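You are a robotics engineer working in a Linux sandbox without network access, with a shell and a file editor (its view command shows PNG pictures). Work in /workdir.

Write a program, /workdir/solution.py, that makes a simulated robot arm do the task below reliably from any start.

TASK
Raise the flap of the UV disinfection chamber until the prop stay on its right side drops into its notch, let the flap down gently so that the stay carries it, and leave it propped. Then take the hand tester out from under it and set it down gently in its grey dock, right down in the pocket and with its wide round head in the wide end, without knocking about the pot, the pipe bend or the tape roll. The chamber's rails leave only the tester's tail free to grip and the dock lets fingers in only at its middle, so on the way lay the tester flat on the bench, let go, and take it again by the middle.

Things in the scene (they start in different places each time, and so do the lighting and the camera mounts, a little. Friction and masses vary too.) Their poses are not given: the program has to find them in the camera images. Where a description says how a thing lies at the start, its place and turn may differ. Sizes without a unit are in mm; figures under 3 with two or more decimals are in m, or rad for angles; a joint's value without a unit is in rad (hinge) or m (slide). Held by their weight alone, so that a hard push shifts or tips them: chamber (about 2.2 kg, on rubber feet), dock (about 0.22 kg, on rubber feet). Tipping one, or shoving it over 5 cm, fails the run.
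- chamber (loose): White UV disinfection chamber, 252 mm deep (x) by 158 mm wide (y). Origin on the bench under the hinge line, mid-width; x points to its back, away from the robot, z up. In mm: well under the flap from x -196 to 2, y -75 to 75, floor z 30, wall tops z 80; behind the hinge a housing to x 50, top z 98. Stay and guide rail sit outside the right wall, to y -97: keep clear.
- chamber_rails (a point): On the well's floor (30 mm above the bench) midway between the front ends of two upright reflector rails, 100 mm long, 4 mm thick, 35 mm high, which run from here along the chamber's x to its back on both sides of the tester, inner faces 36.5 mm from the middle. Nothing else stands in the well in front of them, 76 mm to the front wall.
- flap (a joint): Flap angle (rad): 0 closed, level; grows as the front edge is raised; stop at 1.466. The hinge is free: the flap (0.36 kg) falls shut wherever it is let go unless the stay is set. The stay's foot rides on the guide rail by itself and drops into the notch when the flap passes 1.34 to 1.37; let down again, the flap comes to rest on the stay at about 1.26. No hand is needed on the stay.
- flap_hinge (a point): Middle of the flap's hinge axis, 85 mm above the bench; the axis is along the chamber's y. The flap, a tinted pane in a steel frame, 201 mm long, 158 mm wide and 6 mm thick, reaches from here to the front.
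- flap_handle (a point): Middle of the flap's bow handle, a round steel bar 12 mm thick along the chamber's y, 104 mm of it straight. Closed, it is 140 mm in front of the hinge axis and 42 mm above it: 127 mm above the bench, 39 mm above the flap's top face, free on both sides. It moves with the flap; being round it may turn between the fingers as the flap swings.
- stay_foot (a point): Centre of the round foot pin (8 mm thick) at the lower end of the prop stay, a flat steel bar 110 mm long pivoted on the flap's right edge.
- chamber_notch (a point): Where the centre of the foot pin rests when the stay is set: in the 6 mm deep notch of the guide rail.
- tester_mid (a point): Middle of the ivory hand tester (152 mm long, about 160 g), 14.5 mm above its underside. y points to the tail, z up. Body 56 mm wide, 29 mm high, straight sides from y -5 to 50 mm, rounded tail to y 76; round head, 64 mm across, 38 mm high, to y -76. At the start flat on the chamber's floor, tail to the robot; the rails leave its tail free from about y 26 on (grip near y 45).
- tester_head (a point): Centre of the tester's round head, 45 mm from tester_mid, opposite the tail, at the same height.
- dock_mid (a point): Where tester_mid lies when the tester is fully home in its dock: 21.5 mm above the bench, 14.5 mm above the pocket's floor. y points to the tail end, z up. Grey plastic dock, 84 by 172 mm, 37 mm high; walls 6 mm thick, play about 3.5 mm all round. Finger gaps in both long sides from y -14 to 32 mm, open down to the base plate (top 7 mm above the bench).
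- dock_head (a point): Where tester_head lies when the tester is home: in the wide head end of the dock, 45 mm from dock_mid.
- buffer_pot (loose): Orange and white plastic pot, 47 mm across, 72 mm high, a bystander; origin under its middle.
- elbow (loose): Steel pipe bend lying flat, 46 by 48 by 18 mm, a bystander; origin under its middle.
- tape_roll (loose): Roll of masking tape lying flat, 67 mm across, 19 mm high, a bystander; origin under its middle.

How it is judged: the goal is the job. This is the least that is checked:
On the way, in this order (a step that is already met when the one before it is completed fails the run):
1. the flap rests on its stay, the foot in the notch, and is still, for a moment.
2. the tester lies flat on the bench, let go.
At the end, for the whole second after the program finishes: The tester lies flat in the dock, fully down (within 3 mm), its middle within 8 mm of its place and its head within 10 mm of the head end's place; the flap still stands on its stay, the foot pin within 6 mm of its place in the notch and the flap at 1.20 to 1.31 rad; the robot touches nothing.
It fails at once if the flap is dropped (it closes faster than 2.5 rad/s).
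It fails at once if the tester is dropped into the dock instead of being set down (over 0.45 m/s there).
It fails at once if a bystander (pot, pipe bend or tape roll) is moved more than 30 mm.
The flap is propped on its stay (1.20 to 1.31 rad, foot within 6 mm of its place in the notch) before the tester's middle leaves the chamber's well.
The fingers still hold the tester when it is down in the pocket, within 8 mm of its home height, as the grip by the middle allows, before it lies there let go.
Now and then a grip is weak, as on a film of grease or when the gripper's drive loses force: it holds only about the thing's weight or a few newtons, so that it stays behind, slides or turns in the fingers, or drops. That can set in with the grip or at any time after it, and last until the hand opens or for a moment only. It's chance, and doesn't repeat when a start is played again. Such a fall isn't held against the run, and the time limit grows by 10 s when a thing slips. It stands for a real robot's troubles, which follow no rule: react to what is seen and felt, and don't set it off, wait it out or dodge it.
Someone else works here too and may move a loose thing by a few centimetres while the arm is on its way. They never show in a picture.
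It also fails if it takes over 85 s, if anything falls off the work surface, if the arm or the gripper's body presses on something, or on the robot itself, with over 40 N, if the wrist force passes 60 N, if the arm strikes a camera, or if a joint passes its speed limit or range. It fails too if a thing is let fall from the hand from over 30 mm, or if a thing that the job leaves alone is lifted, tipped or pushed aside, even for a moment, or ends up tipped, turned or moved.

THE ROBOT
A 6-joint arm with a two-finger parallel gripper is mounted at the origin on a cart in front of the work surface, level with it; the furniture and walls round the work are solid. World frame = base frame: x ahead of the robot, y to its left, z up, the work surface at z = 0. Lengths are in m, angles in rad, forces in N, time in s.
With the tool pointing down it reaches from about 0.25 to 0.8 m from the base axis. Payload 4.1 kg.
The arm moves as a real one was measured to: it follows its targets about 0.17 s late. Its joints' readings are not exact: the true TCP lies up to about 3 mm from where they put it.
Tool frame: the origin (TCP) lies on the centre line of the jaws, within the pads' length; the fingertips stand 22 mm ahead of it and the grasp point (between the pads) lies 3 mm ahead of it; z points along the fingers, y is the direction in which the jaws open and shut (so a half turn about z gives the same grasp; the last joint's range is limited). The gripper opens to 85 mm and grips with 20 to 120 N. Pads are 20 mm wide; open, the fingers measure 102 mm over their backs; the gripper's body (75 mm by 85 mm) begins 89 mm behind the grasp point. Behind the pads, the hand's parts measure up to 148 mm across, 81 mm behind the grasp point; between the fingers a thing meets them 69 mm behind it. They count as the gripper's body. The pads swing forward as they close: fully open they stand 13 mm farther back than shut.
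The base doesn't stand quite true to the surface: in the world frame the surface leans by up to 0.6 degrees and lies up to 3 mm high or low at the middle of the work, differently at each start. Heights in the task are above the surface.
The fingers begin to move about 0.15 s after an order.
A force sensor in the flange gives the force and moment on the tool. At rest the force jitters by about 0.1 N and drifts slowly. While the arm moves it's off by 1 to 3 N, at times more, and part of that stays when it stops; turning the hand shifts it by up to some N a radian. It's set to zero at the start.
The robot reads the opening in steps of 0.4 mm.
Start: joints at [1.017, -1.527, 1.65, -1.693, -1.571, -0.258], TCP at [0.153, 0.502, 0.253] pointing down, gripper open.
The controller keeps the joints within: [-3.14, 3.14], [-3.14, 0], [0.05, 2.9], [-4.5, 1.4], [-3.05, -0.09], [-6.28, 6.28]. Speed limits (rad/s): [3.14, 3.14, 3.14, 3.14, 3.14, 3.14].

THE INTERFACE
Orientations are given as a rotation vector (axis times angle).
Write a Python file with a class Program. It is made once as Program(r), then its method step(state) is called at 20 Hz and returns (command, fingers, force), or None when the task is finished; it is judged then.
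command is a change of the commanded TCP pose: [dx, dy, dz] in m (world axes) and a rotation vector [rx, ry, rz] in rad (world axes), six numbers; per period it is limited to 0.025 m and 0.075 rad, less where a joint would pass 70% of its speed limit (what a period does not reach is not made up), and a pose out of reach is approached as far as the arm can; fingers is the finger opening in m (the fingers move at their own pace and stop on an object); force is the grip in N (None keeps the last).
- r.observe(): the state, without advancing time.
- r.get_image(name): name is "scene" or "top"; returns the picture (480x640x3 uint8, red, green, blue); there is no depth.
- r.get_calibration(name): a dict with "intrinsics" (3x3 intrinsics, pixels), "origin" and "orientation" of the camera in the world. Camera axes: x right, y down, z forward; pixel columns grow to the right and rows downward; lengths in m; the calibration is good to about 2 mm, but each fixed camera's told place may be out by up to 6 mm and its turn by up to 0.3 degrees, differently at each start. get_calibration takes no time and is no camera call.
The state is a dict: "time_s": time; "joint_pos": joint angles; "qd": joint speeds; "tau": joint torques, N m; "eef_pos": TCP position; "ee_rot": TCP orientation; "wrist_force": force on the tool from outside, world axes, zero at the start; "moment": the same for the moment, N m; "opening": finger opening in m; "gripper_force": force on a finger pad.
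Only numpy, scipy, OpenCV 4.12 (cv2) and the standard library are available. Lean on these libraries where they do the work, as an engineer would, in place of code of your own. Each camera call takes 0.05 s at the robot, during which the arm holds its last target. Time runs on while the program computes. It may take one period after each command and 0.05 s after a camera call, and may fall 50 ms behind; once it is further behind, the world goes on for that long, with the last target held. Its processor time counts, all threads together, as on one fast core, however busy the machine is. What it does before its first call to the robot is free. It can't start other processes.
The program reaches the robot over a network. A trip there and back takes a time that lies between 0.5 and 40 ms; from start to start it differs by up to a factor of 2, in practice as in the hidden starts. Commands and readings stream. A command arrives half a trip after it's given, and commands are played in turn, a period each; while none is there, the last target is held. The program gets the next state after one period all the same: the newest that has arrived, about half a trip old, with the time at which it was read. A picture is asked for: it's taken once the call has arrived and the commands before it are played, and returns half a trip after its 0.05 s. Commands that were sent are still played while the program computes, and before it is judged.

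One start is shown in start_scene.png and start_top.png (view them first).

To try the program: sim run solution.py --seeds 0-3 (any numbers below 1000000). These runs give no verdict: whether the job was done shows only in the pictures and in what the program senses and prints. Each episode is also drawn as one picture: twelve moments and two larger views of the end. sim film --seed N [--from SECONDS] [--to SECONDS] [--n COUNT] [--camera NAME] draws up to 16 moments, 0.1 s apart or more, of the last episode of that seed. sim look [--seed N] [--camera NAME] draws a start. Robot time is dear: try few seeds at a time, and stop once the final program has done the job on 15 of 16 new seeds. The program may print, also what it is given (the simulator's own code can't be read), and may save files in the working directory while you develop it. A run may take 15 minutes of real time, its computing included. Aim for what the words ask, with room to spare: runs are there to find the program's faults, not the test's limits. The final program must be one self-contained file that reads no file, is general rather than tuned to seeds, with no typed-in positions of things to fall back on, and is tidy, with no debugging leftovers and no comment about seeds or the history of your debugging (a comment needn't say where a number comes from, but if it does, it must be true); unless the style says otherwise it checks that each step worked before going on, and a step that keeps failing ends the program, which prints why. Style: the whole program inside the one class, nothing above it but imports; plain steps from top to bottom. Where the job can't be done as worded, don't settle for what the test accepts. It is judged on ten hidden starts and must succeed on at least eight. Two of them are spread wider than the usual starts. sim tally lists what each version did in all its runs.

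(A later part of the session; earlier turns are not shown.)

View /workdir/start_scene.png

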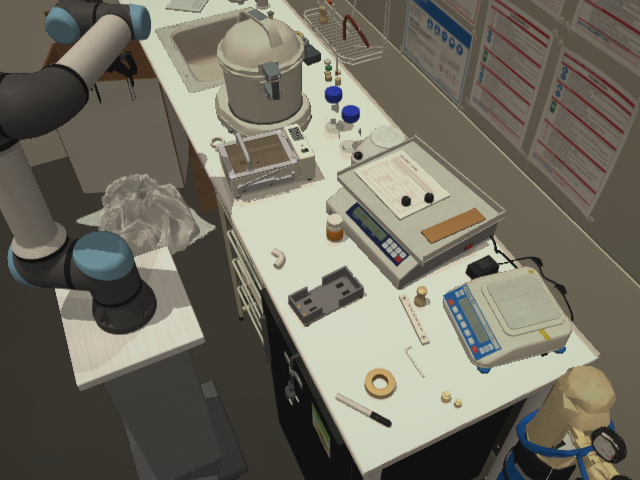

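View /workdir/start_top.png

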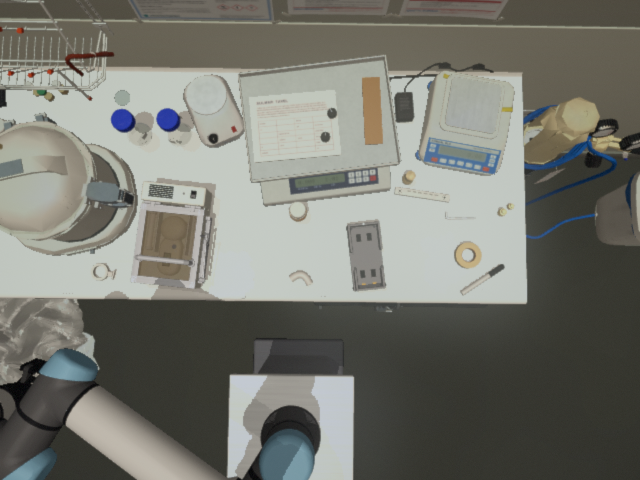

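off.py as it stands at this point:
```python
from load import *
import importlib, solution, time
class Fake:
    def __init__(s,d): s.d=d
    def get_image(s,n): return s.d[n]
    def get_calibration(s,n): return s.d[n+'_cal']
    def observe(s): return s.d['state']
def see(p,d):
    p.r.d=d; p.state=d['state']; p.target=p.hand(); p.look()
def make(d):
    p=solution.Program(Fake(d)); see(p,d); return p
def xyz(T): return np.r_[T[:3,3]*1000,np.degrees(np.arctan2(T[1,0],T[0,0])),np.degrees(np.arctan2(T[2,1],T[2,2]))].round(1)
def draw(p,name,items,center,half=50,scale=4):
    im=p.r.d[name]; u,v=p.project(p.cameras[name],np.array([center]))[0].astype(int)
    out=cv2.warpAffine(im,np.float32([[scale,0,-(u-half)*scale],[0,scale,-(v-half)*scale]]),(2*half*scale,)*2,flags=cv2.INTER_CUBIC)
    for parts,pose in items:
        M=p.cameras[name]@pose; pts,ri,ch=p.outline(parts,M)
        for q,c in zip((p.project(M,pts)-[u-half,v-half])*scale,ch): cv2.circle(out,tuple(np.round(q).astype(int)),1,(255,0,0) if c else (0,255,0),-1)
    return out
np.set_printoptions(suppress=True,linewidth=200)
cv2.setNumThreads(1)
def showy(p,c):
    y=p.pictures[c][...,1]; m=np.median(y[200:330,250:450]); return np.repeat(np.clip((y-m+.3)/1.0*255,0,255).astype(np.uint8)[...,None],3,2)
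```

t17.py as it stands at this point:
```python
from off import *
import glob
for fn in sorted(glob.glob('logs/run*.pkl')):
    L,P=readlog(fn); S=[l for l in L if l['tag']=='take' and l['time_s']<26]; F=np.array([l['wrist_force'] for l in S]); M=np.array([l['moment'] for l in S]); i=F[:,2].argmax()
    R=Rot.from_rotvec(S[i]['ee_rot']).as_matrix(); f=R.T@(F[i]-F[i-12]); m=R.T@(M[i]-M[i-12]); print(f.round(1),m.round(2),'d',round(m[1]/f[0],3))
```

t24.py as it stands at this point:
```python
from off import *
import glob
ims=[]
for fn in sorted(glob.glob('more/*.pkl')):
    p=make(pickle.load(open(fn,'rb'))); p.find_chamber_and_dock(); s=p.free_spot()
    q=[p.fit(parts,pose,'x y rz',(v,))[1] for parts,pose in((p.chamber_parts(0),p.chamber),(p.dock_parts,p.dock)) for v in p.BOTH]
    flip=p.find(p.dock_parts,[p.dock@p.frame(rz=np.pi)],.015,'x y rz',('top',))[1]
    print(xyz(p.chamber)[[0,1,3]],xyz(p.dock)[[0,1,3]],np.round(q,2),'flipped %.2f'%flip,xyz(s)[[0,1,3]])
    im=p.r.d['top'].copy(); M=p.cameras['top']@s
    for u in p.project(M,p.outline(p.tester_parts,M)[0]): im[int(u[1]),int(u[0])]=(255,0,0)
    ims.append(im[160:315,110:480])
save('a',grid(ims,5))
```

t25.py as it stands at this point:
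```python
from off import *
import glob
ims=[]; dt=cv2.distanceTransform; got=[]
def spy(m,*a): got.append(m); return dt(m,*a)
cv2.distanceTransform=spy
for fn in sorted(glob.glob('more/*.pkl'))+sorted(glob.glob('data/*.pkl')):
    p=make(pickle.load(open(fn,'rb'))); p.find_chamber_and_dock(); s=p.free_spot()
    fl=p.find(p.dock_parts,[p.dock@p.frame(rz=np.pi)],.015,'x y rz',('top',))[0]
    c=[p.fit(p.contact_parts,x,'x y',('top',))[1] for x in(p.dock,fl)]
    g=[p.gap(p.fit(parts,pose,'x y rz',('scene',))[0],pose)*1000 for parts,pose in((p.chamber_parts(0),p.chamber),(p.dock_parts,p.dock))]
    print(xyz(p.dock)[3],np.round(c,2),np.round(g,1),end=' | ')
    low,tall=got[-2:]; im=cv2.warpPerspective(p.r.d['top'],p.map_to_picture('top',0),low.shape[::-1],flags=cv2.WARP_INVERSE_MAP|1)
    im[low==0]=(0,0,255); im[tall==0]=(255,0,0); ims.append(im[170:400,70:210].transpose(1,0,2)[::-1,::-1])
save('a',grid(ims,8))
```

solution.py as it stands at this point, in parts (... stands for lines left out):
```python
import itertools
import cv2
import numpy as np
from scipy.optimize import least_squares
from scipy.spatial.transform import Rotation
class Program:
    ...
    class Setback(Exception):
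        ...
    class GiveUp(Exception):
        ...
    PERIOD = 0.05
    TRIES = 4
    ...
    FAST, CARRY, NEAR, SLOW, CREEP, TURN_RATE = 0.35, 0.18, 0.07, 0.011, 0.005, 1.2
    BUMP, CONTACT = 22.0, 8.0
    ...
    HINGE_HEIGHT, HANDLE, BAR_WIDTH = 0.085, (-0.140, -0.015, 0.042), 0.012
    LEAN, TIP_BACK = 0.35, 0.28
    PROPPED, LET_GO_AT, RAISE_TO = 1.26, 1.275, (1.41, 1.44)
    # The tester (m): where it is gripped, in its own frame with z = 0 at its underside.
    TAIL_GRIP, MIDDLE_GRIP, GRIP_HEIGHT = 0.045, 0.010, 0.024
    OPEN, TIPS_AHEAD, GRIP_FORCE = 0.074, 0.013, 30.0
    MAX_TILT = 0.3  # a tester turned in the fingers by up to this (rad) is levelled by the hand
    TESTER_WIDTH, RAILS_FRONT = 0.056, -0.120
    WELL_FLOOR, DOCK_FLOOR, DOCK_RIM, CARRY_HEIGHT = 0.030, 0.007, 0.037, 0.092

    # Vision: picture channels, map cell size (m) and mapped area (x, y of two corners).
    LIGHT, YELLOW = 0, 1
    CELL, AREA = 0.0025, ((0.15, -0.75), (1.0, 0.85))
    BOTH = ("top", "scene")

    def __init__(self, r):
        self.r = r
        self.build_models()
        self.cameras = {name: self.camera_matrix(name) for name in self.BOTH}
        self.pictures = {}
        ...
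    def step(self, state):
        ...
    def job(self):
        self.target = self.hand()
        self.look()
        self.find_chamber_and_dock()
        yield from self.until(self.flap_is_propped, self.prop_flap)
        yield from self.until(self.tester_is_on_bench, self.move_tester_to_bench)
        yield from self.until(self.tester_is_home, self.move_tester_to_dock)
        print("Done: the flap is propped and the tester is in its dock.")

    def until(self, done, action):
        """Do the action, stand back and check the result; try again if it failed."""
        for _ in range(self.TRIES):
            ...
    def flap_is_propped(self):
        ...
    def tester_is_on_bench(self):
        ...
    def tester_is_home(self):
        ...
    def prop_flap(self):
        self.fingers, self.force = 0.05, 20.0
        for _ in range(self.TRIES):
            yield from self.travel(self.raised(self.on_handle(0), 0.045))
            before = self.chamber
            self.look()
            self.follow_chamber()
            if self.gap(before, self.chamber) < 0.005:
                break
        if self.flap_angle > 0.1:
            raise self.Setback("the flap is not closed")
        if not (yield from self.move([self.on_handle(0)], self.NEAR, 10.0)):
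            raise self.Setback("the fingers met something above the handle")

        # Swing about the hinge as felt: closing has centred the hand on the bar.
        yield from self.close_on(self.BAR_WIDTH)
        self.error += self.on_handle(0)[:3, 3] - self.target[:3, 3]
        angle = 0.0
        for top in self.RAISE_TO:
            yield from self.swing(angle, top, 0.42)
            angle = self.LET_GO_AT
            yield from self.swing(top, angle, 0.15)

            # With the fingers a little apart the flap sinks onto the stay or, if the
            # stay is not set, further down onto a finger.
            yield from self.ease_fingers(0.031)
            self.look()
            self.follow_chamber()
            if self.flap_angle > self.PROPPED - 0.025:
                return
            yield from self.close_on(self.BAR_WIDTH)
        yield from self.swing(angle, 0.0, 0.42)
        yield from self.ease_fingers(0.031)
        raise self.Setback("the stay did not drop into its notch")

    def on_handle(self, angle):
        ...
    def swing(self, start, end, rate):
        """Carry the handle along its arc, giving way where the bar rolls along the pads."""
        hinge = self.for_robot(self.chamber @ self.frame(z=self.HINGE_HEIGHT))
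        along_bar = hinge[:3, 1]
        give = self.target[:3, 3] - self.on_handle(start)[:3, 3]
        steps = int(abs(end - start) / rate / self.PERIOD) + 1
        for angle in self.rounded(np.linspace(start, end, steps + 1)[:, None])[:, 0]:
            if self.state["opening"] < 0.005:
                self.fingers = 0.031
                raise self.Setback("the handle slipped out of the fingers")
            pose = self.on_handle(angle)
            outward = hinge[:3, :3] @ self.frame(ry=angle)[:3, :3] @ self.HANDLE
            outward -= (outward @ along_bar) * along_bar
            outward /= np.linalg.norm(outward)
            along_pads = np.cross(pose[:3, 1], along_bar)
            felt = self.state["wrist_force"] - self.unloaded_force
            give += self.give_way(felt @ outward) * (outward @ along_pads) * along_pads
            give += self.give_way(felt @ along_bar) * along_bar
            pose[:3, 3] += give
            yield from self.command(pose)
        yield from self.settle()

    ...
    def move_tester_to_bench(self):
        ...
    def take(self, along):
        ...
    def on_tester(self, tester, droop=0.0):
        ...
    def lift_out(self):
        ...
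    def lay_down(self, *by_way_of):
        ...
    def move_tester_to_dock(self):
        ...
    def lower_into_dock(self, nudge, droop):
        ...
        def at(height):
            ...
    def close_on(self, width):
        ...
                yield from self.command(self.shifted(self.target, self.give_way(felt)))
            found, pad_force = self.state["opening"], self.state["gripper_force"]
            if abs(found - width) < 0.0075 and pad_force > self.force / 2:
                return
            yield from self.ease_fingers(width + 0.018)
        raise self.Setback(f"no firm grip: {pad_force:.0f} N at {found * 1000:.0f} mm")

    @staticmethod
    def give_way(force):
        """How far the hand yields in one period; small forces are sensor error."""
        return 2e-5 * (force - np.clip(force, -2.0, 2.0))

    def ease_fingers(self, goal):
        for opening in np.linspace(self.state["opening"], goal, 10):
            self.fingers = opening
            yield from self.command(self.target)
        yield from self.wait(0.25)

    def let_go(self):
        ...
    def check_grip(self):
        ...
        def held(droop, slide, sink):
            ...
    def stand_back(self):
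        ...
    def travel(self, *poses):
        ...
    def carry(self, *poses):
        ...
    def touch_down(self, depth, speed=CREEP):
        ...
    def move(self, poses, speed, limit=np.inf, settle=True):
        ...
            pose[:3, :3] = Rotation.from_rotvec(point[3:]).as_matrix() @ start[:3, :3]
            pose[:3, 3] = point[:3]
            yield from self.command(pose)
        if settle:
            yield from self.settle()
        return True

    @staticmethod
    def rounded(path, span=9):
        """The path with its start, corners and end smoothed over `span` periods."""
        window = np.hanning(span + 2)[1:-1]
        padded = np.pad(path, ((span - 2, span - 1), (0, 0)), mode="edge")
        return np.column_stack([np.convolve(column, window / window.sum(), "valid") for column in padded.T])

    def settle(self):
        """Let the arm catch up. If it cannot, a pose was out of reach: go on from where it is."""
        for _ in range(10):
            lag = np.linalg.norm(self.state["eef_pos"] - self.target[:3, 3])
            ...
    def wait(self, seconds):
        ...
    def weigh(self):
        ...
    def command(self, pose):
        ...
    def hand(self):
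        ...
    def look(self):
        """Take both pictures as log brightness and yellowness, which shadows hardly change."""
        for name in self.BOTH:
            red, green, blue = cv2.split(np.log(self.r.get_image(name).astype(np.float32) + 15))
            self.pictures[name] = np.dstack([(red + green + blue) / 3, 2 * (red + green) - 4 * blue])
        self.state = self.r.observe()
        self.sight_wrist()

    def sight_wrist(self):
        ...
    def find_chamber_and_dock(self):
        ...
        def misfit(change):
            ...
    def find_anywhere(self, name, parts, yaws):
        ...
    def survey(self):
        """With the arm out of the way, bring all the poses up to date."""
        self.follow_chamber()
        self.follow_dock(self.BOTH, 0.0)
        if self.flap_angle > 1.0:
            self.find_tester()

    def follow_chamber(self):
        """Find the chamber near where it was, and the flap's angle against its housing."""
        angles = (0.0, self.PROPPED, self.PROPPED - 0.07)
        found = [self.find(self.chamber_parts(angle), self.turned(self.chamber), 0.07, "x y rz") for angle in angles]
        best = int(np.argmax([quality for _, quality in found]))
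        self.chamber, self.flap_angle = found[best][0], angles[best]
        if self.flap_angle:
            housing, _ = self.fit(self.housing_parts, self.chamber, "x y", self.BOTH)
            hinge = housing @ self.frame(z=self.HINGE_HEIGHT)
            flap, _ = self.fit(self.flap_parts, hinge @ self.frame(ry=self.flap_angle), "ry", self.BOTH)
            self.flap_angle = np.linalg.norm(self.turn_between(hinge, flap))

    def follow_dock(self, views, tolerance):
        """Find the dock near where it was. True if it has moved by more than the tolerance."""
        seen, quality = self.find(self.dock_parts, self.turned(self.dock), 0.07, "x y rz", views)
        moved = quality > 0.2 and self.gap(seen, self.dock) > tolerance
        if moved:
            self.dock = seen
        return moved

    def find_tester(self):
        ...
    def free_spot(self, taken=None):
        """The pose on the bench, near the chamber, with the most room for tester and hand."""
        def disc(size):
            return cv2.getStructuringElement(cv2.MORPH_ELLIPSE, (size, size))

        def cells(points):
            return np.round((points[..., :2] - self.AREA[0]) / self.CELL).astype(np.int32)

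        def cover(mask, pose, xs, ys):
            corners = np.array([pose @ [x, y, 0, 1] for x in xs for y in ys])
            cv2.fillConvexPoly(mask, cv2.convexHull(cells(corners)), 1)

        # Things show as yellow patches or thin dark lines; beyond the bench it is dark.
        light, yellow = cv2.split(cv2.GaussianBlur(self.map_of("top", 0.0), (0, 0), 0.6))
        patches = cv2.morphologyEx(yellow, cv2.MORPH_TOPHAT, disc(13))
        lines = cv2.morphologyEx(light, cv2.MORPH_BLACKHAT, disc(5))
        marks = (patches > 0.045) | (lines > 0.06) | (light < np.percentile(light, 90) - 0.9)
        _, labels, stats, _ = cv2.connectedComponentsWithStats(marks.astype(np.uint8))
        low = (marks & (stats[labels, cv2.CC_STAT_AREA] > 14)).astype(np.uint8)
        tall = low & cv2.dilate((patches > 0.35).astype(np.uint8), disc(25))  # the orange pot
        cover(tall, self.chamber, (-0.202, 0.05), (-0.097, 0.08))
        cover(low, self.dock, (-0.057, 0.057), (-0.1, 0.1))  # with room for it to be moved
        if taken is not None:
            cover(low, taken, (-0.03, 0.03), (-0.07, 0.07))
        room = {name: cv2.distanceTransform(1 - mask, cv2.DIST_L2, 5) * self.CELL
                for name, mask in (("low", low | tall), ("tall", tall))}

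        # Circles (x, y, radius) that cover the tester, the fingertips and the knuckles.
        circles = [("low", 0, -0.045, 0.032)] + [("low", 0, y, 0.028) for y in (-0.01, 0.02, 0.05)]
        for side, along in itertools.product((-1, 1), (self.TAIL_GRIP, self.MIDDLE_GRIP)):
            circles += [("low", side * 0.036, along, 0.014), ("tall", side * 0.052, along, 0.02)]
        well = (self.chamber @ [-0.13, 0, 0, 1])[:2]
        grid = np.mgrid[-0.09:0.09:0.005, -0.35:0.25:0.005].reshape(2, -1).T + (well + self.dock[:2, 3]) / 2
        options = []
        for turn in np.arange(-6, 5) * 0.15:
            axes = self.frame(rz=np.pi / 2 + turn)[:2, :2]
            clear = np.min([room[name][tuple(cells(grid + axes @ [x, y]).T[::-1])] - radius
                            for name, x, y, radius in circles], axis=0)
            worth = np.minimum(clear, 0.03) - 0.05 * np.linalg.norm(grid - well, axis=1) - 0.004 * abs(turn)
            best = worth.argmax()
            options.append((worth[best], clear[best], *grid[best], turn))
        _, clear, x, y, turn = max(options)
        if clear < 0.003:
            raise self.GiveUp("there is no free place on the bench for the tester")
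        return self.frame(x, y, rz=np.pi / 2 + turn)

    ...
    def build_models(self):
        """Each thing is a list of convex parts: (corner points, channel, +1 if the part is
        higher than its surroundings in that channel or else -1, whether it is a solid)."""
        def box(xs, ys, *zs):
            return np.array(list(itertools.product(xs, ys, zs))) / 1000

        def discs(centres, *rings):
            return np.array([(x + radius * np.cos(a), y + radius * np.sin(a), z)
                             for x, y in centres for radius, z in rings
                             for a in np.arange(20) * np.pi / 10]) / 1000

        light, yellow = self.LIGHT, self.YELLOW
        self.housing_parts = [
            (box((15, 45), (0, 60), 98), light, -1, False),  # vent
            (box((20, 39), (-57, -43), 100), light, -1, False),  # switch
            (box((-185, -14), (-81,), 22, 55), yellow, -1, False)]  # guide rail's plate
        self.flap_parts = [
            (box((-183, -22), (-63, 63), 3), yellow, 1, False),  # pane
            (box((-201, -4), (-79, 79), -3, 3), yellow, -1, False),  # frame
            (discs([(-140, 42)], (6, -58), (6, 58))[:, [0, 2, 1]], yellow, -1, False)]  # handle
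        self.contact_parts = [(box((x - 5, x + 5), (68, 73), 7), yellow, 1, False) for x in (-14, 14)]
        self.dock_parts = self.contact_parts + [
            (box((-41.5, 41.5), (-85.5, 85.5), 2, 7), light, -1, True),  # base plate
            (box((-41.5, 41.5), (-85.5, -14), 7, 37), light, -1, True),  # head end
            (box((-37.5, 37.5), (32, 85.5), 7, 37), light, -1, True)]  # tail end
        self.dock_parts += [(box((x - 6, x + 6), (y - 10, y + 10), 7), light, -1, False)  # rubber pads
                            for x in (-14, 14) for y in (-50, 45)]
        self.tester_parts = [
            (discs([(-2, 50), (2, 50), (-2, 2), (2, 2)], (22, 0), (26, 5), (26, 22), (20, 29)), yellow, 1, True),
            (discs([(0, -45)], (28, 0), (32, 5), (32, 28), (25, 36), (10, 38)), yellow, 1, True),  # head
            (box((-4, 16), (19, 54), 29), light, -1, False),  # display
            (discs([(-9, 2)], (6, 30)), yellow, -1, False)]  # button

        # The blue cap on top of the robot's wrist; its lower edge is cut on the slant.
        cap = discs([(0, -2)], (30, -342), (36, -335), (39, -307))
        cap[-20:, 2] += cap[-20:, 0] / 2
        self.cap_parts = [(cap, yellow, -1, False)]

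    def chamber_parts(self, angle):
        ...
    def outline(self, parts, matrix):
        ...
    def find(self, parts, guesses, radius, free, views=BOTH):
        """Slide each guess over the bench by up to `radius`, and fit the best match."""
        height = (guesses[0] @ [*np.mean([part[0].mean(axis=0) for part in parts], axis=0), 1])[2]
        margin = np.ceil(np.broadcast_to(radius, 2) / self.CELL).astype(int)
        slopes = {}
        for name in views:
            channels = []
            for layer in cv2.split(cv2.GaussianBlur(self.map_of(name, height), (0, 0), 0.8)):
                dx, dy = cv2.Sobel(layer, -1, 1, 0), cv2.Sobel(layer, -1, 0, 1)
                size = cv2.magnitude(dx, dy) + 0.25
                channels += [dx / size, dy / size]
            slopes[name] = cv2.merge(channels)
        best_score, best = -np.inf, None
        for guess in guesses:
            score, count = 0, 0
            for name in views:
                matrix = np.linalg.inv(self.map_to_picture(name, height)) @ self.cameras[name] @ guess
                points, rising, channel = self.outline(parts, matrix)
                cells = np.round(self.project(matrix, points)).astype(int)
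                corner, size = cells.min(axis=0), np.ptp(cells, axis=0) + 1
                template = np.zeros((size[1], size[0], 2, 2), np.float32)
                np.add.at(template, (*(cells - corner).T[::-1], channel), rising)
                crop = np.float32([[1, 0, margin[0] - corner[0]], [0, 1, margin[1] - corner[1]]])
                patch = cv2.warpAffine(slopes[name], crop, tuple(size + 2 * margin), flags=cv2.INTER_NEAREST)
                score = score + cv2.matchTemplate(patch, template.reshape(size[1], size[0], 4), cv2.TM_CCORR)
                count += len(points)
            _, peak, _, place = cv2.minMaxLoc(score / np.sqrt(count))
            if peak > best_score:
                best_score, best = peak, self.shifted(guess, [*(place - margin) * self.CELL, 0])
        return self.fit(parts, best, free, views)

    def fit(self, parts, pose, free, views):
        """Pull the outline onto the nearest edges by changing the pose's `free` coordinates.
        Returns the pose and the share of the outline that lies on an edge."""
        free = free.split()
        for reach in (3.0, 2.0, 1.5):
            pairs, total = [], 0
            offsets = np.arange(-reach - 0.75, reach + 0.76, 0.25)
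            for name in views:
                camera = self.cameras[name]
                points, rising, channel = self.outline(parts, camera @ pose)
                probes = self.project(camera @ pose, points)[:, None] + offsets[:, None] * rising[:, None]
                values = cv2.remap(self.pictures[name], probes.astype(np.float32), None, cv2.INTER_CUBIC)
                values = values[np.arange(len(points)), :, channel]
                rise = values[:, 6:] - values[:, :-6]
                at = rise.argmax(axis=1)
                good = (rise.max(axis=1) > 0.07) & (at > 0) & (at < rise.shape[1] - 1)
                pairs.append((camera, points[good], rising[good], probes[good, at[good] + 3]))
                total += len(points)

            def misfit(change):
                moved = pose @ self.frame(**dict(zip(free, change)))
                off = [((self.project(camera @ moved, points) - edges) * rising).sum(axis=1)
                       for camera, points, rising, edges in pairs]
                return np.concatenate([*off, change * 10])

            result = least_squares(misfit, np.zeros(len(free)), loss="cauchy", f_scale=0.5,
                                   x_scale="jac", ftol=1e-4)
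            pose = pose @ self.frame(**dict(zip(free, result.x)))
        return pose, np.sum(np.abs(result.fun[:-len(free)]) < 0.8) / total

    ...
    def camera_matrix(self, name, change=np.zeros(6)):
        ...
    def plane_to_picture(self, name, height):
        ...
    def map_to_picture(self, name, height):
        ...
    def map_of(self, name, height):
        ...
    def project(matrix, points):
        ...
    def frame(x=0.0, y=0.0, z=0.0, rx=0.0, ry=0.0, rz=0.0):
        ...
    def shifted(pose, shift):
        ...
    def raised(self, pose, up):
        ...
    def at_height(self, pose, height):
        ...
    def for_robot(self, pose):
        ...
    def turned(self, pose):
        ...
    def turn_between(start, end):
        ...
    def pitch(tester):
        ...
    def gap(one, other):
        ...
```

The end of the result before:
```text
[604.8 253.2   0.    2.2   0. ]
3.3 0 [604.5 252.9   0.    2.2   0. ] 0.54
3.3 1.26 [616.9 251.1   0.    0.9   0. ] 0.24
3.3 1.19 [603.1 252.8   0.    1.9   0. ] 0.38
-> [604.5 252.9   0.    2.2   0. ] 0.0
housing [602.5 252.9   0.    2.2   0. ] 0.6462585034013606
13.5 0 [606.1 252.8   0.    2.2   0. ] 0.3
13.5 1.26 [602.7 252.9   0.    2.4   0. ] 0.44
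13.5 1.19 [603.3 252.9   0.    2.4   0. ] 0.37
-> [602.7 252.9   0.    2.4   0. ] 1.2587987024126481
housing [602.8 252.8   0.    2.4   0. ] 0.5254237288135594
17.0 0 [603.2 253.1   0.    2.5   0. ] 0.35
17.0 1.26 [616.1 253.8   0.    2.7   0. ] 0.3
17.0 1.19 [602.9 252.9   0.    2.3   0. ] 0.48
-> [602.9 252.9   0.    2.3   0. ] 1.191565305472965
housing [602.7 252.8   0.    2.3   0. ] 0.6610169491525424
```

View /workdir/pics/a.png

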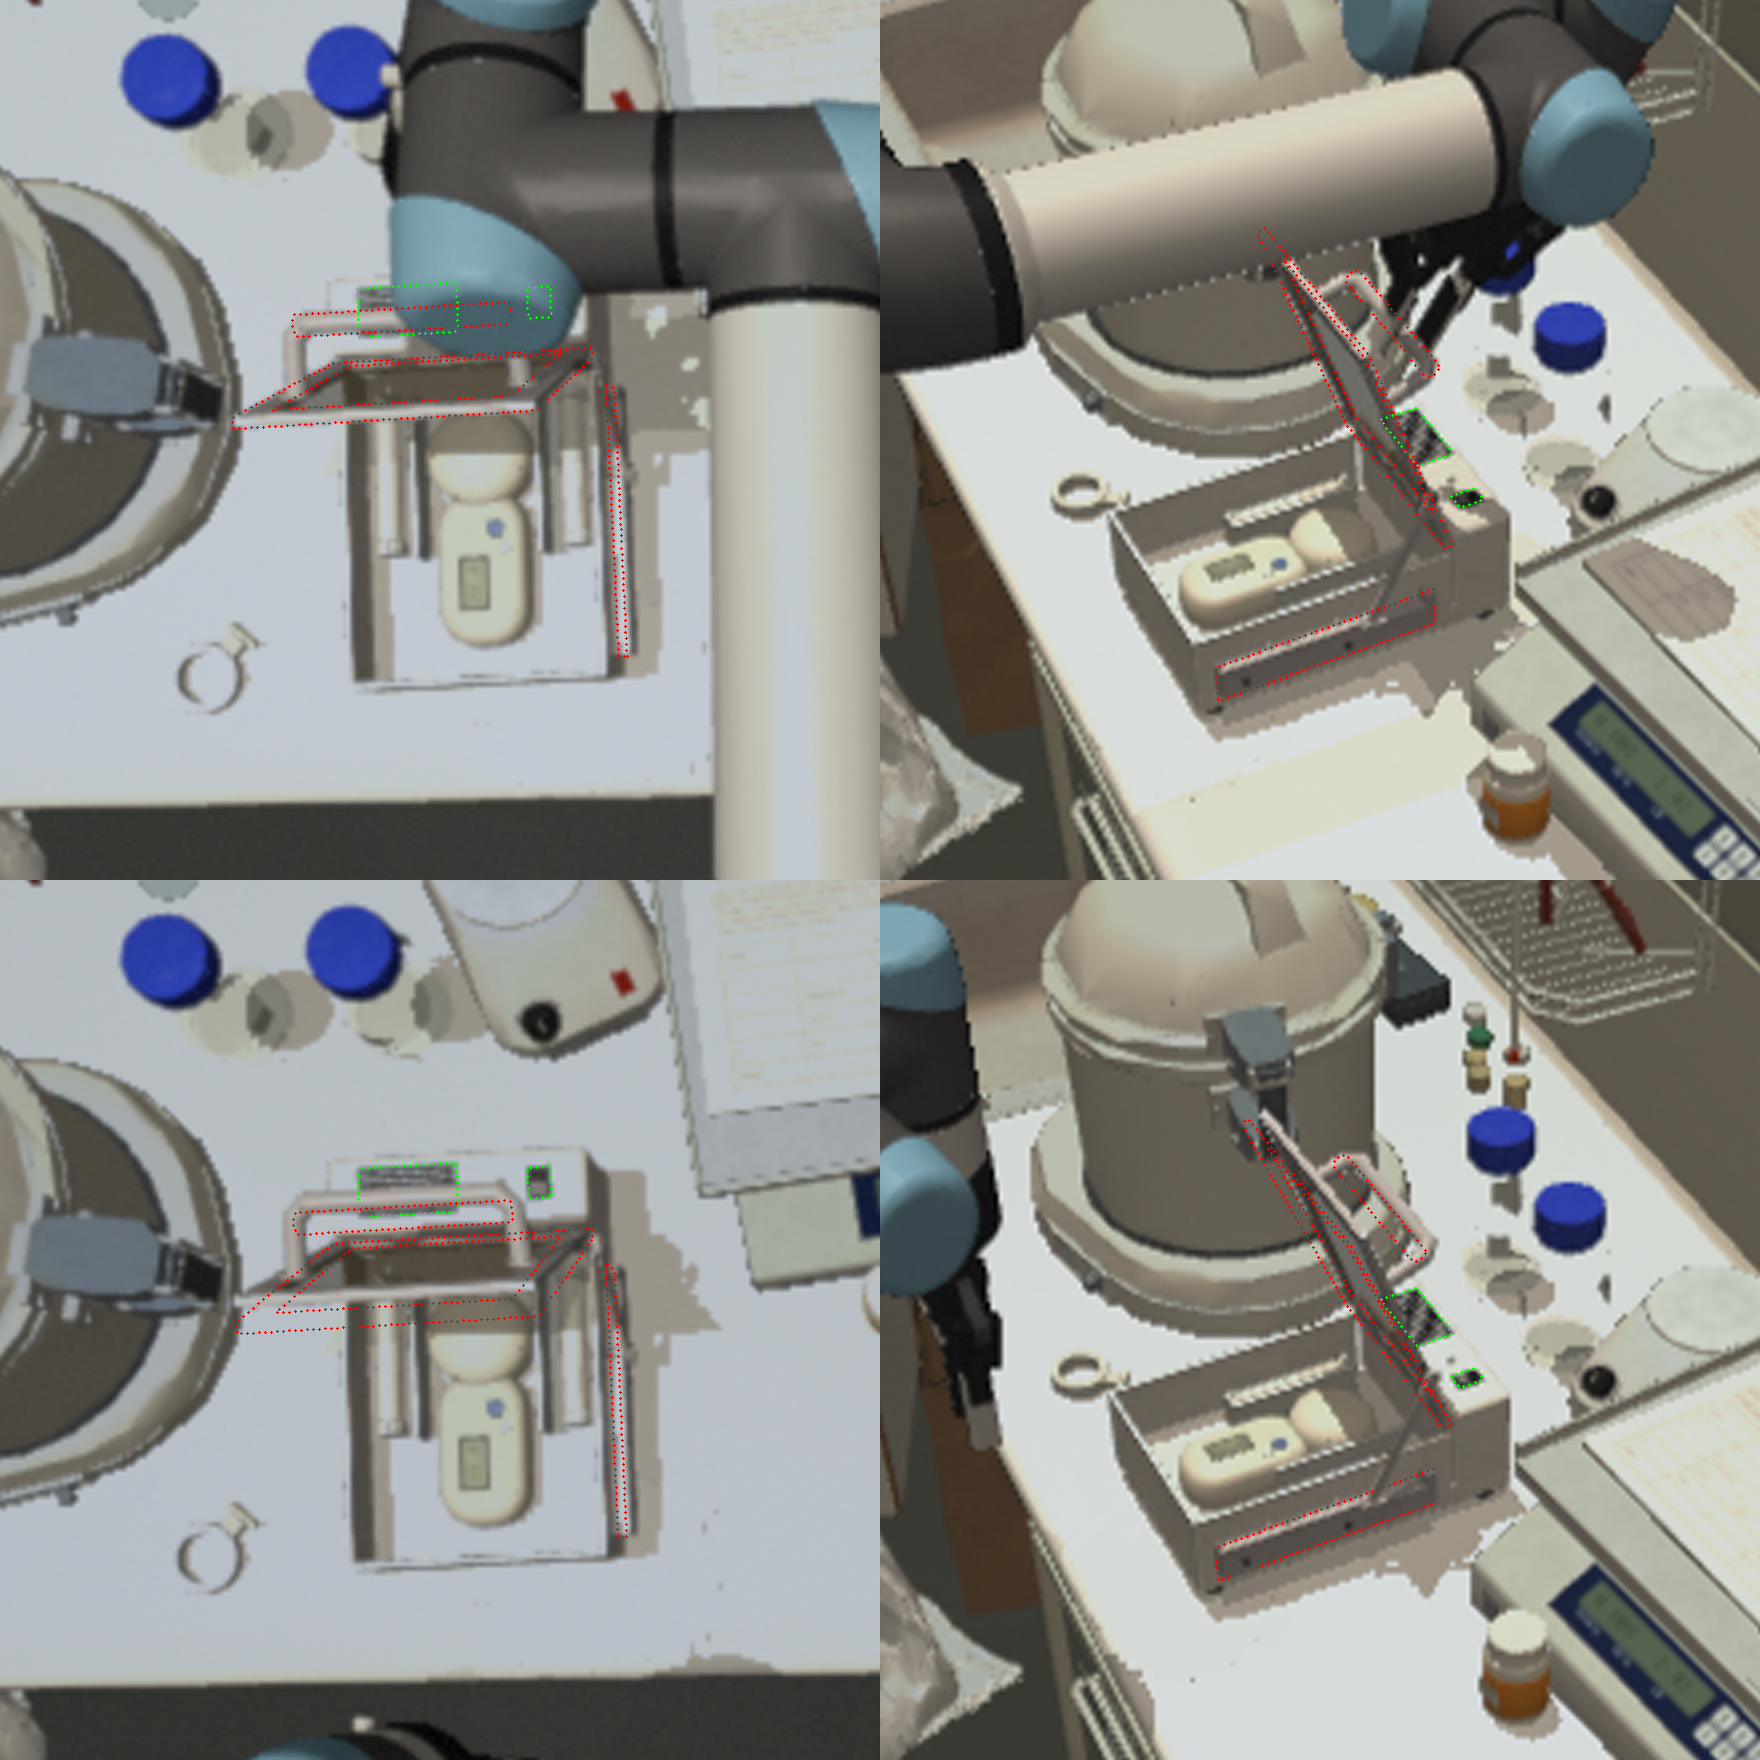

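```bash
cd /workdir && cp solution.py keep/sol_v83.py && python3 - <<'EOF'
s=open('solution.py').read()
def rep(a,b):
    global s
    assert s.count(a)==1,a
    s=s.replace(a,b)
rep('''    # Vision: picture channels, map cell size (m) and mapped area (x, y of two corners).
    LIGHT, YELLOW = 0, 1
''','''    # Vision: picture channels, map cell size (m) and mapped area (x, y of two corners).
    # STEEL is brightness again, but an edge in it counts whichever side is the brighter.
    LIGHT, YELLOW, STEEL = 0, 1, 2
''')
rep('''            self.pictures[name] = np.dstack([(red + green + blue) / 3, 2 * (red + green) - 4 * blue])
''','''            light = (red + green + blue) / 3
            self.pictures[name] = np.dstack([light, 2 * (red + green) - 4 * blue, light])
''')
rep('light, yellow = cv2.split(cv2.Gaus','light, yellow, _ = cv2.split(cv2.Gaus')
rep('light, yellow = self.LIGHT, self.YELLOW','light, yellow, steel = self.LIGHT, self.YELLOW, self.STEEL')
rep('22, 55), yellow, -1, False)','22, 55), steel, 1, False)')
rep('-3, 3), yellow, -1, False)','-3, 3), steel, 1, False)')
rep('[:, [0, 2, 1]], yellow, -1, False)','[:, [0, 2, 1]], steel, 1, False)')
rep('''                size = cv2.magnitude(dx, dy) + 0.25
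                channels += [dx / size, dy / size]
            slopes[name] = cv2.merge(channels)
''','''                size = cv2.magnitude(dx, dy) + 0.25
                channels += [dx / size, dy / size]
            channels[-2:] = self.unsigned(*channels[-2:])
            slopes[name] = cv2.merge(channels)
''')
rep('''                template = np.zeros((size[1], size[0], 2, 2), np.float32)
''','''                steel = channel == self.STEEL
                rising[steel] = np.transpose(self.unsigned(*rising[steel].T))
                template = np.zeros((size[1], size[0], 3, 2), np.float32)
''')
rep('template.reshape(size[1], size[0], 4)','template.reshape(size[1], size[0], 6)')
rep('''                at = rise.argmax(axis=1)
''','''                rise[channel == self.STEEL] = np.abs(rise[channel == self.STEEL])
                at = rise.argmax(axis=1)
''')
rep('''    def fit(self, parts''','''    @staticmethod
    def unsigned(dx, dy):
        """Directions with their angle doubled, which makes opposite directions the same."""
        return dx * dx - dy * dy, 2 * dx * dy

    def fit(self, parts''')
open('solution.py','w').write(s)
EOF
cat > t28.py <<'EOF'
from off import *
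import glob,sys,importlib.util
def recs(fn):
    f=open(fn,'rb'); out=[]
    while True:
        try: out.append(pickle.load(f))
        except Exception: return out
def mod(fn):
    sp=importlib.util.spec_from_file_location('m',fn); m=importlib.util.module_from_spec(sp); sp.loader.exec_module(m); return m
M=mod(sys.argv[1])
for fn in sorted(glob.glob('logs/run*.pkl'))+sorted(glob.glob('keep/run_0.39*.pkl')):
    L=[d for d in recs(fn) if 'top' in d]
    p=M.Program(Fake(L[0])); see(p,L[0]); p.find_chamber_and_dock(); c0=p.chamber; out=[]; T=[]
    for d in L[1:6]:
        z=d['state']['eef_pos']; park=np.linalg.norm(z[:2]-[.29,.22])<.03
        if not(park or z[2]>.2 or d is L[1]): continue
        see(p,d); p.chamber=c0
        q=[p.find(p.chamber_parts(a),p.turned(c0),.07,'x y rz')[1] for a in (0,1.26,1.19)]
        t=time.process_time(); p.follow_chamber(); T.append(time.process_time()-t)
        out.append('%s %s %.3f d%.1f'%('P' if park else 'H',' '.join('%2d'%(100*x) for x in q),p.flap_angle,p.gap(c0,p.chamber)*1000))
    print(fn[-10:-4],' | '.join(out),'%.2fs'%np.mean(T))
EOF
python3 t28.py keep/sol_v83.py > /tmp/o1 & python3 t28.py solution.py > /tmp/o2; wait; cat /tmp/o1; echo; cat /tmp/o2
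```

```text
0.3688 H 64 26 25 0.000 d0.5 | H 25 37 45 1.207 d2.8 | H 27 57 33 1.261 d2.5 | P 29 63 38 1.263 d2.2 0.36s
0.3701 H 54 24 38 0.000 d0.4 | H 30 43 37 1.259 d2.4 | P 35 27 48 1.192 d2.1 | P 32 30 47 1.192 d2.1 0.40s
0.3707 H 54 30 31 0.000 d0.6 | H 13 43 30 1.253 d2.8 | P 27 55 41 1.255 d2.7 0.35s
0.3710 H 59 28 28 0.000 d0.9 | H 27 46 33 1.264 d2.6 | P 28 62 41 1.265 d2.3 0.36s
0.3758 H 51 35 34 0.000 d0.3 | H 32 45 24 1.264 d2.3 | P 36 57 44 1.266 d2.2 0.39s
0.3766 H 53 24 32 0.000 d0.3 | H 31 43 34 1.260 d2.1 | P 36 52 44 1.261 d1.9 0.36s
0.3794 H 56 35 33 0.000 d0.8 | H 22 42 35 1.264 d2.2 | P 23 53 41 1.264 d2.1 0.38s
0.3827 H 58 30 30 0.000 d0.1 | H 34 43 33 1.258 d2.0 | P 35 56 42 1.260 d1.8 0.39s
0.3828 H 52 30 32 0.000 d0.6 | H 30 45 35 1.266 d1.9 | P 32 49 41 1.269 d1.5 0.37s
0.3863 H 61 32 29 0.000 d0.4 | H 25 54 34 1.253 d3.4 | P 25 64 42 1.253 d3.2 0.40s
0.3908 H 61 28 31 0.000 d0.4 | H 25 54 35 1.254 d2.6 | P 30 63 40 1.257 d2.4 0.37s
0.3936 H 58 30 30 0.000 d0.3 | H 27 43 30 1.266 d1.3 | P 31 55 43 1.268 d0.9 0.39s
0.3937 H 53 30 31 0.000 d0.2 | H 22 39 31 1.254 d2.9 | P 23 47 37 1.254 d2.4 | P 21 45 35 1.254 d2.3 0.39s
0.3980 H 65 28 27 0.000 d0.2 | H 23 52 32 1.268 d1.5 | P 30 67 39 1.270 d1.1 0.39s
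0.3994 H 66 28 28 0.000 d0.2 | H 27 56 34 1.262 d1.4 | P 29 69 39 1.263 d1.3 0.38s
0.4075 H 55 28 29 0.000 d0.4 | H 18 38 25 1.263 d1.9 | P 21 53 32 1.264 d1.4 0.40s
0.4094 H 52 33 29 0.000 d0.9 | H 32 42 29 1.270 d1.4 | P 36 59 43 1.270 d1.5 0.37s
0.4106 H 63 32 35 0.000 d0.8 | H 25 50 37 1.273 d1.7 | P 31 57 32 1.273 d1.7 0.37s
0.3936 H 59 31 32 0.000 d0.3 | H 31 43 32 1.266 d1.1 | P 31 54 42 1.268 d0.9 | P 31 54 42 1.268 d0.8 0.36s
0.3980 H 66 29 29 0.000 d0.3 | H 25 51 31 1.268 d1.4 | P 30 67 40 1.270 d1.1 | P 29 65 39 1.270 d1.1 0.37s

0.3688 H 60 26 31 0.000 d0.4 | H 29 38 45 1.187 d5.1 | H 27 48 37 1.262 d4.4 | P 37 55 38 1.261 d1.3 0.52s
0.3701 H 58 30 36 0.000 d0.5 | H 36 52 36 1.262 d3.0 | P 42 58 46 1.261 d2.7 | P 41 59 44 1.260 d2.7 0.51s
0.3707 H 61 37 34 0.000 d0.9 | H 37 41 37 1.262 d5.5 | P 36 51 44 1.266 d4.6 0.51s
0.3710 H 58 35 35 0.000 d0.9 | H 35 46 31 1.262 d2.4 | P 41 58 39 1.264 d2.4 0.55s
0.3758 H 57 36 36 0.000 d0.5 | H 38 45 39 1.273 d2.8 | P 41 54 46 1.271 d2.4 0.56s
0.3766 H 56 33 36 0.000 d0.2 | H 36 47 34 1.266 d2.4 | P 43 56 43 1.264 d1.8 0.55s
0.3794 H 51 37 30 0.000 d1.1 | H 38 41 36 1.264 d4.9 | P 43 52 42 1.265 d2.4 0.54s
0.3827 H 65 37 34 0.000 d0.2 | H 39 46 35 1.260 d1.6 | P 44 60 43 1.260 d1.3 0.54s
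0.3828 H 53 35 33 0.000 d1.1 | H 37 42 35 1.270 d2.7 | P 40 50 43 1.271 d2.6 0.53s
0.3863 H 61 33 35 0.000 d0.6 | H 35 51 37 1.254 d2.1 | P 39 61 39 1.254 d1.9 0.53s
0.3908 H 59 26 32 0.000 d0.3 | H 30 45 33 1.254 d2.0 | P 31 54 38 1.257 d2.3 0.55s
0.3936 H 57 33 34 0.000 d0.6 | H 30 42 37 1.272 d1.4 | P 34 56 43 1.272 d1.9 0.54s
0.3937 H 65 35 34 0.000 d0.2 | H 39 48 36 1.255 d2.1 | P 42 59 40 1.254 d1.8 | P 41 60 39 1.254 d1.9 0.51s
0.3980 H 66 28 29 0.000 d0.4 | H 33 42 31 1.267 d0.9 | P 38 55 41 1.268 d1.0 0.51s
0.3994 H 63 36 37 0.000 d0.3 | H 33 53 38 1.265 d1.6 | P 37 60 44 1.265 d1.6 0.54s
0.4075 H 67 42 38 0.000 d0.5 | H 30 38 31 1.266 d1.1 | P 39 56 40 1.266 d1.1 0.52s
0.4094 H 60 28 31 0.000 d0.8 | H 33 45 33 1.274 d2.4 | P 38 59 40 1.274 d2.0 0.56s
0.4106 H 61 38 35 0.000 d1.2 | H 34 47 35 1.273 d2.0 | P 37 50 39 1.277 d1.6 0.53s
0.3936 H 57 34 35 0.000 d0.6 | H 30 42 36 1.272 d2.2 | P 34 55 43 1.272 d2.1 | P 36 52 43 1.272 d1.4 0.54s
0.3980 H 66 30 30 0.000 d0.4 | H 34 41 31 1.266 d1.0 | P 38 55 41 1.268 d1.1 | P 37 55 40 1.269 d1.0 0.56s
```

```bash
cd /workdir && cat > t29.py <<'EOF'
from off import *
import glob,sys
def recs(fn):
    f=open(fn,'rb'); out=[]
    while True:
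        try: out.append(pickle.load(f))
        except Exception: return out
cases=[]
for fn in sorted(glob.glob('logs/run*.pkl')):
    L=[d for d in recs(fn) if 'top' in d]
    p=make(L[0]); p.find_chamber_and_dock(); n=0
    for i,d in enumerate(L[1:6]):
        z=d['state']['eef_pos']; park=np.linalg.norm(z[:2]-[.29,.22])<.03
        if not(park or z[2]>.2 or i==0): continue
        truth=0 if i==0 else 2 if ('3688' in fn and i==1) else 1
        cases.append((fn[-10:-4],p,d,truth,park)); 
        if park: break
p0=cases[0][1]; pane,frame,handle=[x[0] for x in p0.flap_parts]
L_,Y,S=0,1,2
import itertools
edge=np.array(list(itertools.product((-201,-195),(-79,79),(-3,3))))/1000
designs={
 'old':[(pane,Y,1),(frame,Y,-1),(handle,Y,-1)],
 'steel':[(pane,Y,1),(frame,S,1),(handle,S,1)],
 'all steel':[(pane,S,1),(frame,S,1),(handle,S,1)],
 'both':[(pane,Y,1),(frame,S,1),(handle,S,1),(frame,Y,-1),(handle,Y,-1)],
 'pane2':[(pane,Y,1),(pane,L_,-1),(frame,S,1),(handle,S,1)],
 'pane2+bright':[(pane,Y,1),(pane,L_,-1),(frame,S,1),(handle,L_,1)],
 'handle':[(handle,S,1)],
 'pane':[(pane,Y,1),(pane,L_,-1)],
}
res={k:[] for k in designs}
for key,p,d,truth,park in cases:
    see(p,d); h,_=p.fit(p.housing_parts,p.chamber,'x y',p.BOTH); h=h@p.frame(z=.085)
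    for k,D in designs.items():
        parts=[(*x,False) for x in D]
        f=[p.fit(parts,h@p.frame(ry=a),'ry',p.BOTH) for a in (0,1.26,1.19)]
        q=[x[1] for x in f]; a=[np.linalg.norm(p.turn_between(h,x[0])) for x in f]
        wrong=[q[j] for j in range(3) if abs(a[j]-a[truth])>.02]
        res[k].append((truth,park,q[truth]-max(wrong),a[truth],key))
for k,r in res.items():
    print(k)
    for name,sel in (('closed',lambda x:x[0]==0),('eased',lambda x:x[0]==1 and not x[1]),('park',lambda x:x[1]),('notset',lambda x:x[0]==2)):
        m=np.array([x[2:4] for x in r if sel(x)]); print('   %7s margin min %.2f med %.2f  angle %.3f..%.3f'%(name,m[:,0].min(),np.median(m[:,0]),m[:,1].min(),m[:,1].max()))
EOF
python3 t29.py
```

```text
old
    closed margin min 0.20 med 0.34  angle 0.004..0.031
     eased margin min 0.05 med 0.14  angle 1.252..1.274
      park margin min 0.06 med 0.22  angle 1.253..1.273
    notset margin min 0.45 med 0.45  angle 1.218..1.218
steel
    closed margin min 0.22 med 0.31  angle 0.005..0.047
     eased margin min -0.02 med 0.13  angle 1.253..1.276
      park margin min 0.12 med 0.21  angle 1.254..1.275
    notset margin min 0.18 med 0.18  angle 1.217..1.217
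all steel
    closed margin min 0.13 med 0.22  angle 0.005..0.051
     eased margin min 0.02 med 0.10  angle 1.244..1.277
      park margin min 0.04 med 0.17  angle 1.252..1.274
    notset margin min 0.05 med 0.05  angle 1.215..1.215
both
    closed margin min 0.18 med 0.30  angle 0.009..0.037
     eased margin min 0.08 med 0.17  angle 1.253..1.275
      park margin min 0.14 med 0.25  angle 1.254..1.275
    notset margin min 0.36 med 0.36  angle 1.218..1.218
pane2
    closed margin min 0.25 med 0.33  angle 0.002..0.039
     eased margin min 0.01 med 0.11  angle 1.244..1.274
      park margin min 0.06 med 0.17  angle 1.253..1.273
    notset margin min 0.14 med 0.14  angle 1.215..1.215
pane2+bright
    closed margin min 0.23 med 0.33  angle 0.001..0.040
     eased margin min -0.02 med 0.10  angle 1.242..1.273
      park margin min 0.05 med 0.12  angle 1.251..1.271
    notset margin min 0.10 med 0.10  angle 1.214..1.214
handle
    closed margin min -0.01 med 0.09  angle 0.003..0.066
     eased margin min -0.06 med 0.14  angle 1.253..1.283
      park margin min 0.02 med 0.26  angle 1.255..1.284
    notset margin min 0.45 med 0.45  angle 1.222..1.222
pane
    closed margin min 0.35 med 0.45  angle 0.001..0.029
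     eased margin min -0.07 med 0.04  angle 1.232..1.270
      park margin min -0.04 med 0.05  angle 1.243..1.270
    notset margin min 0.29 med 0.29  angle 1.200..1.200
```

```bash
cd /workdir && python3 - <<'EOF'
s=open('solution.py').read()
def rep(a,b):
    global s
    assert s.count(a)==1,a
    s=s.replace(a,b)
rep('''        self.housing_parts = [
            (box((15, 45), (0, 60), 98), light, -1, False),  # vent
            (box((20, 39), (-57, -43), 100), light, -1, False),  # switch
            (box((-185, -14), (-81,), 22, 55), steel, 1, False)]  # guide rail's plate
        self.flap_parts = [
            (box((-183, -22), (-63, 63), 3), yellow, 1, False),  # pane
            (box((-201, -4), (-79, 79), -3, 3), steel, 1, False),  # frame
            (discs([(-140, 42)], (6, -58), (6, 58))[:, [0, 2, 1]], steel, 1, False)]  # handle
''','''        self.housing_parts = [
            (box((15, 45), (0, 60), 98), light, -1, False),  # vent
            (box((20, 39), (-57, -43), 100), light, -1, False)]  # switch
        self.flap_parts = [(box((-183, -22), (-63, 63), 3), yellow, 1, False)]  # pane
        for channel in (yellow, steel):
            self.housing_parts += [(box((-185, -14), (-81,), 22, 55), channel, -1, False)]  # guide rail's plate
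            self.flap_parts += [
                (box((-201, -4), (-79, 79), -3, 3), channel, -1, False),  # frame
                (discs([(-140, 42)], (6, -58), (6, 58))[:, [0, 2, 1]], channel, -1, False)]  # handle
''')
a=s.index('    def follow_chamber(self):'); b=s.index('    def follow_dock(')
s=s[:a]+'''    def follow_chamber(self):
        """Find the chamber near where it was, with its flap either shut or propped."""
        self.chamber = self.best(self.find(self.chamber_parts(angle), self.turned(self.chamber), 0.07, "x y rz")
                                 for angle in (0.0, self.PROPPED))
        self.measure_flap(0.0, self.PROPPED)

    def measure_flap(self, *guesses):
        """Measure the flap's angle against the chamber's housing."""
        housing, _ = self.fit(self.housing_parts, self.chamber, "x y", self.BOTH)
        hinge = housing @ self.frame(z=self.HINGE_HEIGHT)
        flap = self.best(self.fit(self.flap_parts, hinge @ self.frame(ry=angle), "ry", self.BOTH)
                         for angle in guesses)
        self.flap_angle = np.linalg.norm(self.turn_between(hinge, flap))

'''+s[b:]
rep('''    @staticmethod
    def unsigned(''','''    @staticmethod
    def best(matches):
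        """The pose of the best of several (pose, quality) matches."""
        return max(matches, key=lambda match: match[1])[0]

    @staticmethod
    def unsigned(''')
rep('''            self.look()
            self.follow_chamber()
            if self.flap_angle > self.PROPPED - 0.025:
                return
            yield from self.close_on(self.BAR_WIDTH)
        yield from self.swing(angle, 0.0, 0.42)
''','''            self.look()
            self.measure_flap(self.PROPPED, self.PROPPED - 0.06)
            if self.flap_angle > self.PROPPED - 0.025:
                return
            yield from self.close_on(self.BAR_WIDTH)

        # Shut the flap again, slowly at first in case the stay is set after all.
        yield from self.swing(angle, angle - 0.08, 0.04)
        yield from self.swing(angle - 0.08, 0.0, 0.42)
''')
rep('''            if self.state["opening"] < 0.005:
                self.fingers = 0.031
                raise self.Setback("the handle slipped out of the fingers")
''','')
rep('''            give += self.give_way(felt @ outward)''','''            slipped = self.state["opening"] < 0.005
            resting = end < angle < self.LET_GO_AT and felt @ np.cross(along_bar, outward) > 5.0
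            if slipped or resting:
                yield from self.ease_fingers(0.031)
                raise self.Setback("the handle slipped out" if slipped else "the flap will go no lower")
            give += self.give_way(felt @ outward)''')
rep("if self.flap_angle > 0.1:","if self.flap_angle > 0.2:")
open('solution.py','w').write(s)
EOF
cat > t30.py <<'EOF'
from off import *
import glob,sys,importlib.util
def mod(fn):
    sp=importlib.util.spec_from_file_location('m',fn); m=importlib.util.module_from_spec(sp); sp.loader.exec_module(m); return m
O=mod('keep/sol_v83.py'); rows=[]
for fn in sorted(glob.glob('more/*.pkl'))+sorted(glob.glob('data/*.pkl')):
    d=pickle.load(open(fn,'rb')); o=O.Program(Fake(d)); see(o,d); t=time.process_time(); o.find_chamber_and_dock(); t0=time.process_time()-t
    p=make(d); t=time.process_time(); p.find_chamber_and_dock(); t1=time.process_time()-t
    q=[p.fit(p.chamber_parts(0),p.chamber,'x y rz',(v,))[1] for v in p.BOTH]
    c=p.chamber; p.follow_chamber()
    rows.append([*(xyz(c)-xyz(o.chamber))[[0,1,3]],*q,p.gap(c,p.chamber)*1000,p.flap_angle,t0,t1,p.gap(p.fit(p.dock_parts,p.dock,'x y rz',('scene',))[0],p.dock)*1000])
r=np.array(rows); print('dx dy dyaw qtop qscene gap flap t0 t1 dockgap'); print(r.min(0).round(2)); print(np.median(r,0).round(2)); print(r.max(0).round(2))
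EOF
python3 t30.py > /tmp/o1 &
sed -i "s/t=time.process_time(); p.follow_chamber();/t=time.process_time(); (p.follow_chamber() if park or d is L[1] else p.measure_flap(1.26,1.2));/; s/for a in (0,1.26,1.19)/for a in (0,1.26)/" t28.py; python3 t28.py solution.py; wait; cat /tmp/o1
```

```text
0.3688 H 59 22 0.012 d0.6 | H 29 32 1.209 d0.0 | H 21 51 1.259 d0.0 | P 30 59 1.262 d1.7 0.22s
0.3701 H 51 27 0.021 d0.7 | H 34 46 1.261 d0.0 | P 36 51 1.261 d2.8 | P 38 53 1.261 d2.9 0.30s
0.3707 H 51 31 0.013 d0.6 | H 29 44 1.253 d0.0 | P 31 53 1.256 d2.4 0.27s
0.3710 H 56 31 0.014 d1.0 | H 32 48 1.262 d0.0 | P 35 57 1.264 d2.2 0.28s
0.3758 H 52 33 0.018 d0.5 | H 38 47 1.264 d0.0 | P 41 54 1.267 d1.6 0.28s
0.3766 H 50 28 0.017 d0.3 | H 34 45 1.259 d0.0 | P 39 51 1.261 d1.4 0.28s
0.3794 H 47 29 0.021 d1.0 | H 26 44 1.266 d0.0 | P 36 51 1.265 d1.9 0.27s
0.3827 H 57 34 0.005 d0.1 | H 35 45 1.259 d0.0 | P 38 57 1.260 d1.5 0.27s
0.3828 H 48 26 0.023 d0.9 | H 36 44 1.269 d0.0 | P 36 46 1.270 d1.7 0.27s
0.3863 H 59 30 0.010 d0.5 | H 31 52 1.252 d0.0 | P 34 61 1.253 d2.4 0.27s
0.3908 H 55 23 0.015 d0.3 | H 26 49 1.253 d0.0 | P 29 57 1.257 d2.2 0.26s
0.3936 H 52 29 0.025 d0.4 | H 29 45 1.267 d0.0 | P 33 57 1.269 d0.6 0.27s
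0.3937 H 55 29 0.009 d0.1 | H 27 42 1.253 d0.0 | P 37 50 1.254 d2.2 | P 37 50 1.254 d2.0 0.30s
0.3980 H 63 29 0.007 d0.3 | H 30 48 1.267 d0.0 | P 30 59 1.269 d0.7 0.28s
0.3994 H 61 29 0.012 d0.2 | H 25 54 1.264 d0.0 | P 30 64 1.264 d0.9 0.26s
0.4075 H 56 32 0.009 d0.5 | H 25 38 1.263 d0.0 | P 29 52 1.265 d1.1 0.28s
0.4094 H 52 28 0.019 d0.8 | H 33 40 1.272 d0.0 | P 37 56 1.270 d0.9 0.29s
0.4106 H 59 31 0.015 d0.7 | H 35 48 1.273 d0.0 | P 36 55 1.274 d1.2 0.27s
0.3936 H 52 29 0.024 d0.3 | H 29 46 1.268 d0.0 | P 33 55 1.268 d0.7 | P 33 56 1.269 d0.6 0.30s
0.3980 H 63 30 0.006 d0.4 | H 30 49 1.267 d0.0 | P 31 59 1.269 d0.7 | P 32 58 1.269 d0.7 0.29s
dx dy dyaw qtop qscene gap flap t0 t1 dockgap
[-0.6   0.   -0.3   0.55  0.51  0.02  0.    1.02  1.49  0.05]
[-0.15  0.2   0.    0.67  0.69  0.09  0.02  1.25  1.79  0.54]
[0.3  0.5  0.1  0.81 0.78 0.43 0.05 1.36 1.96 1.37]
```

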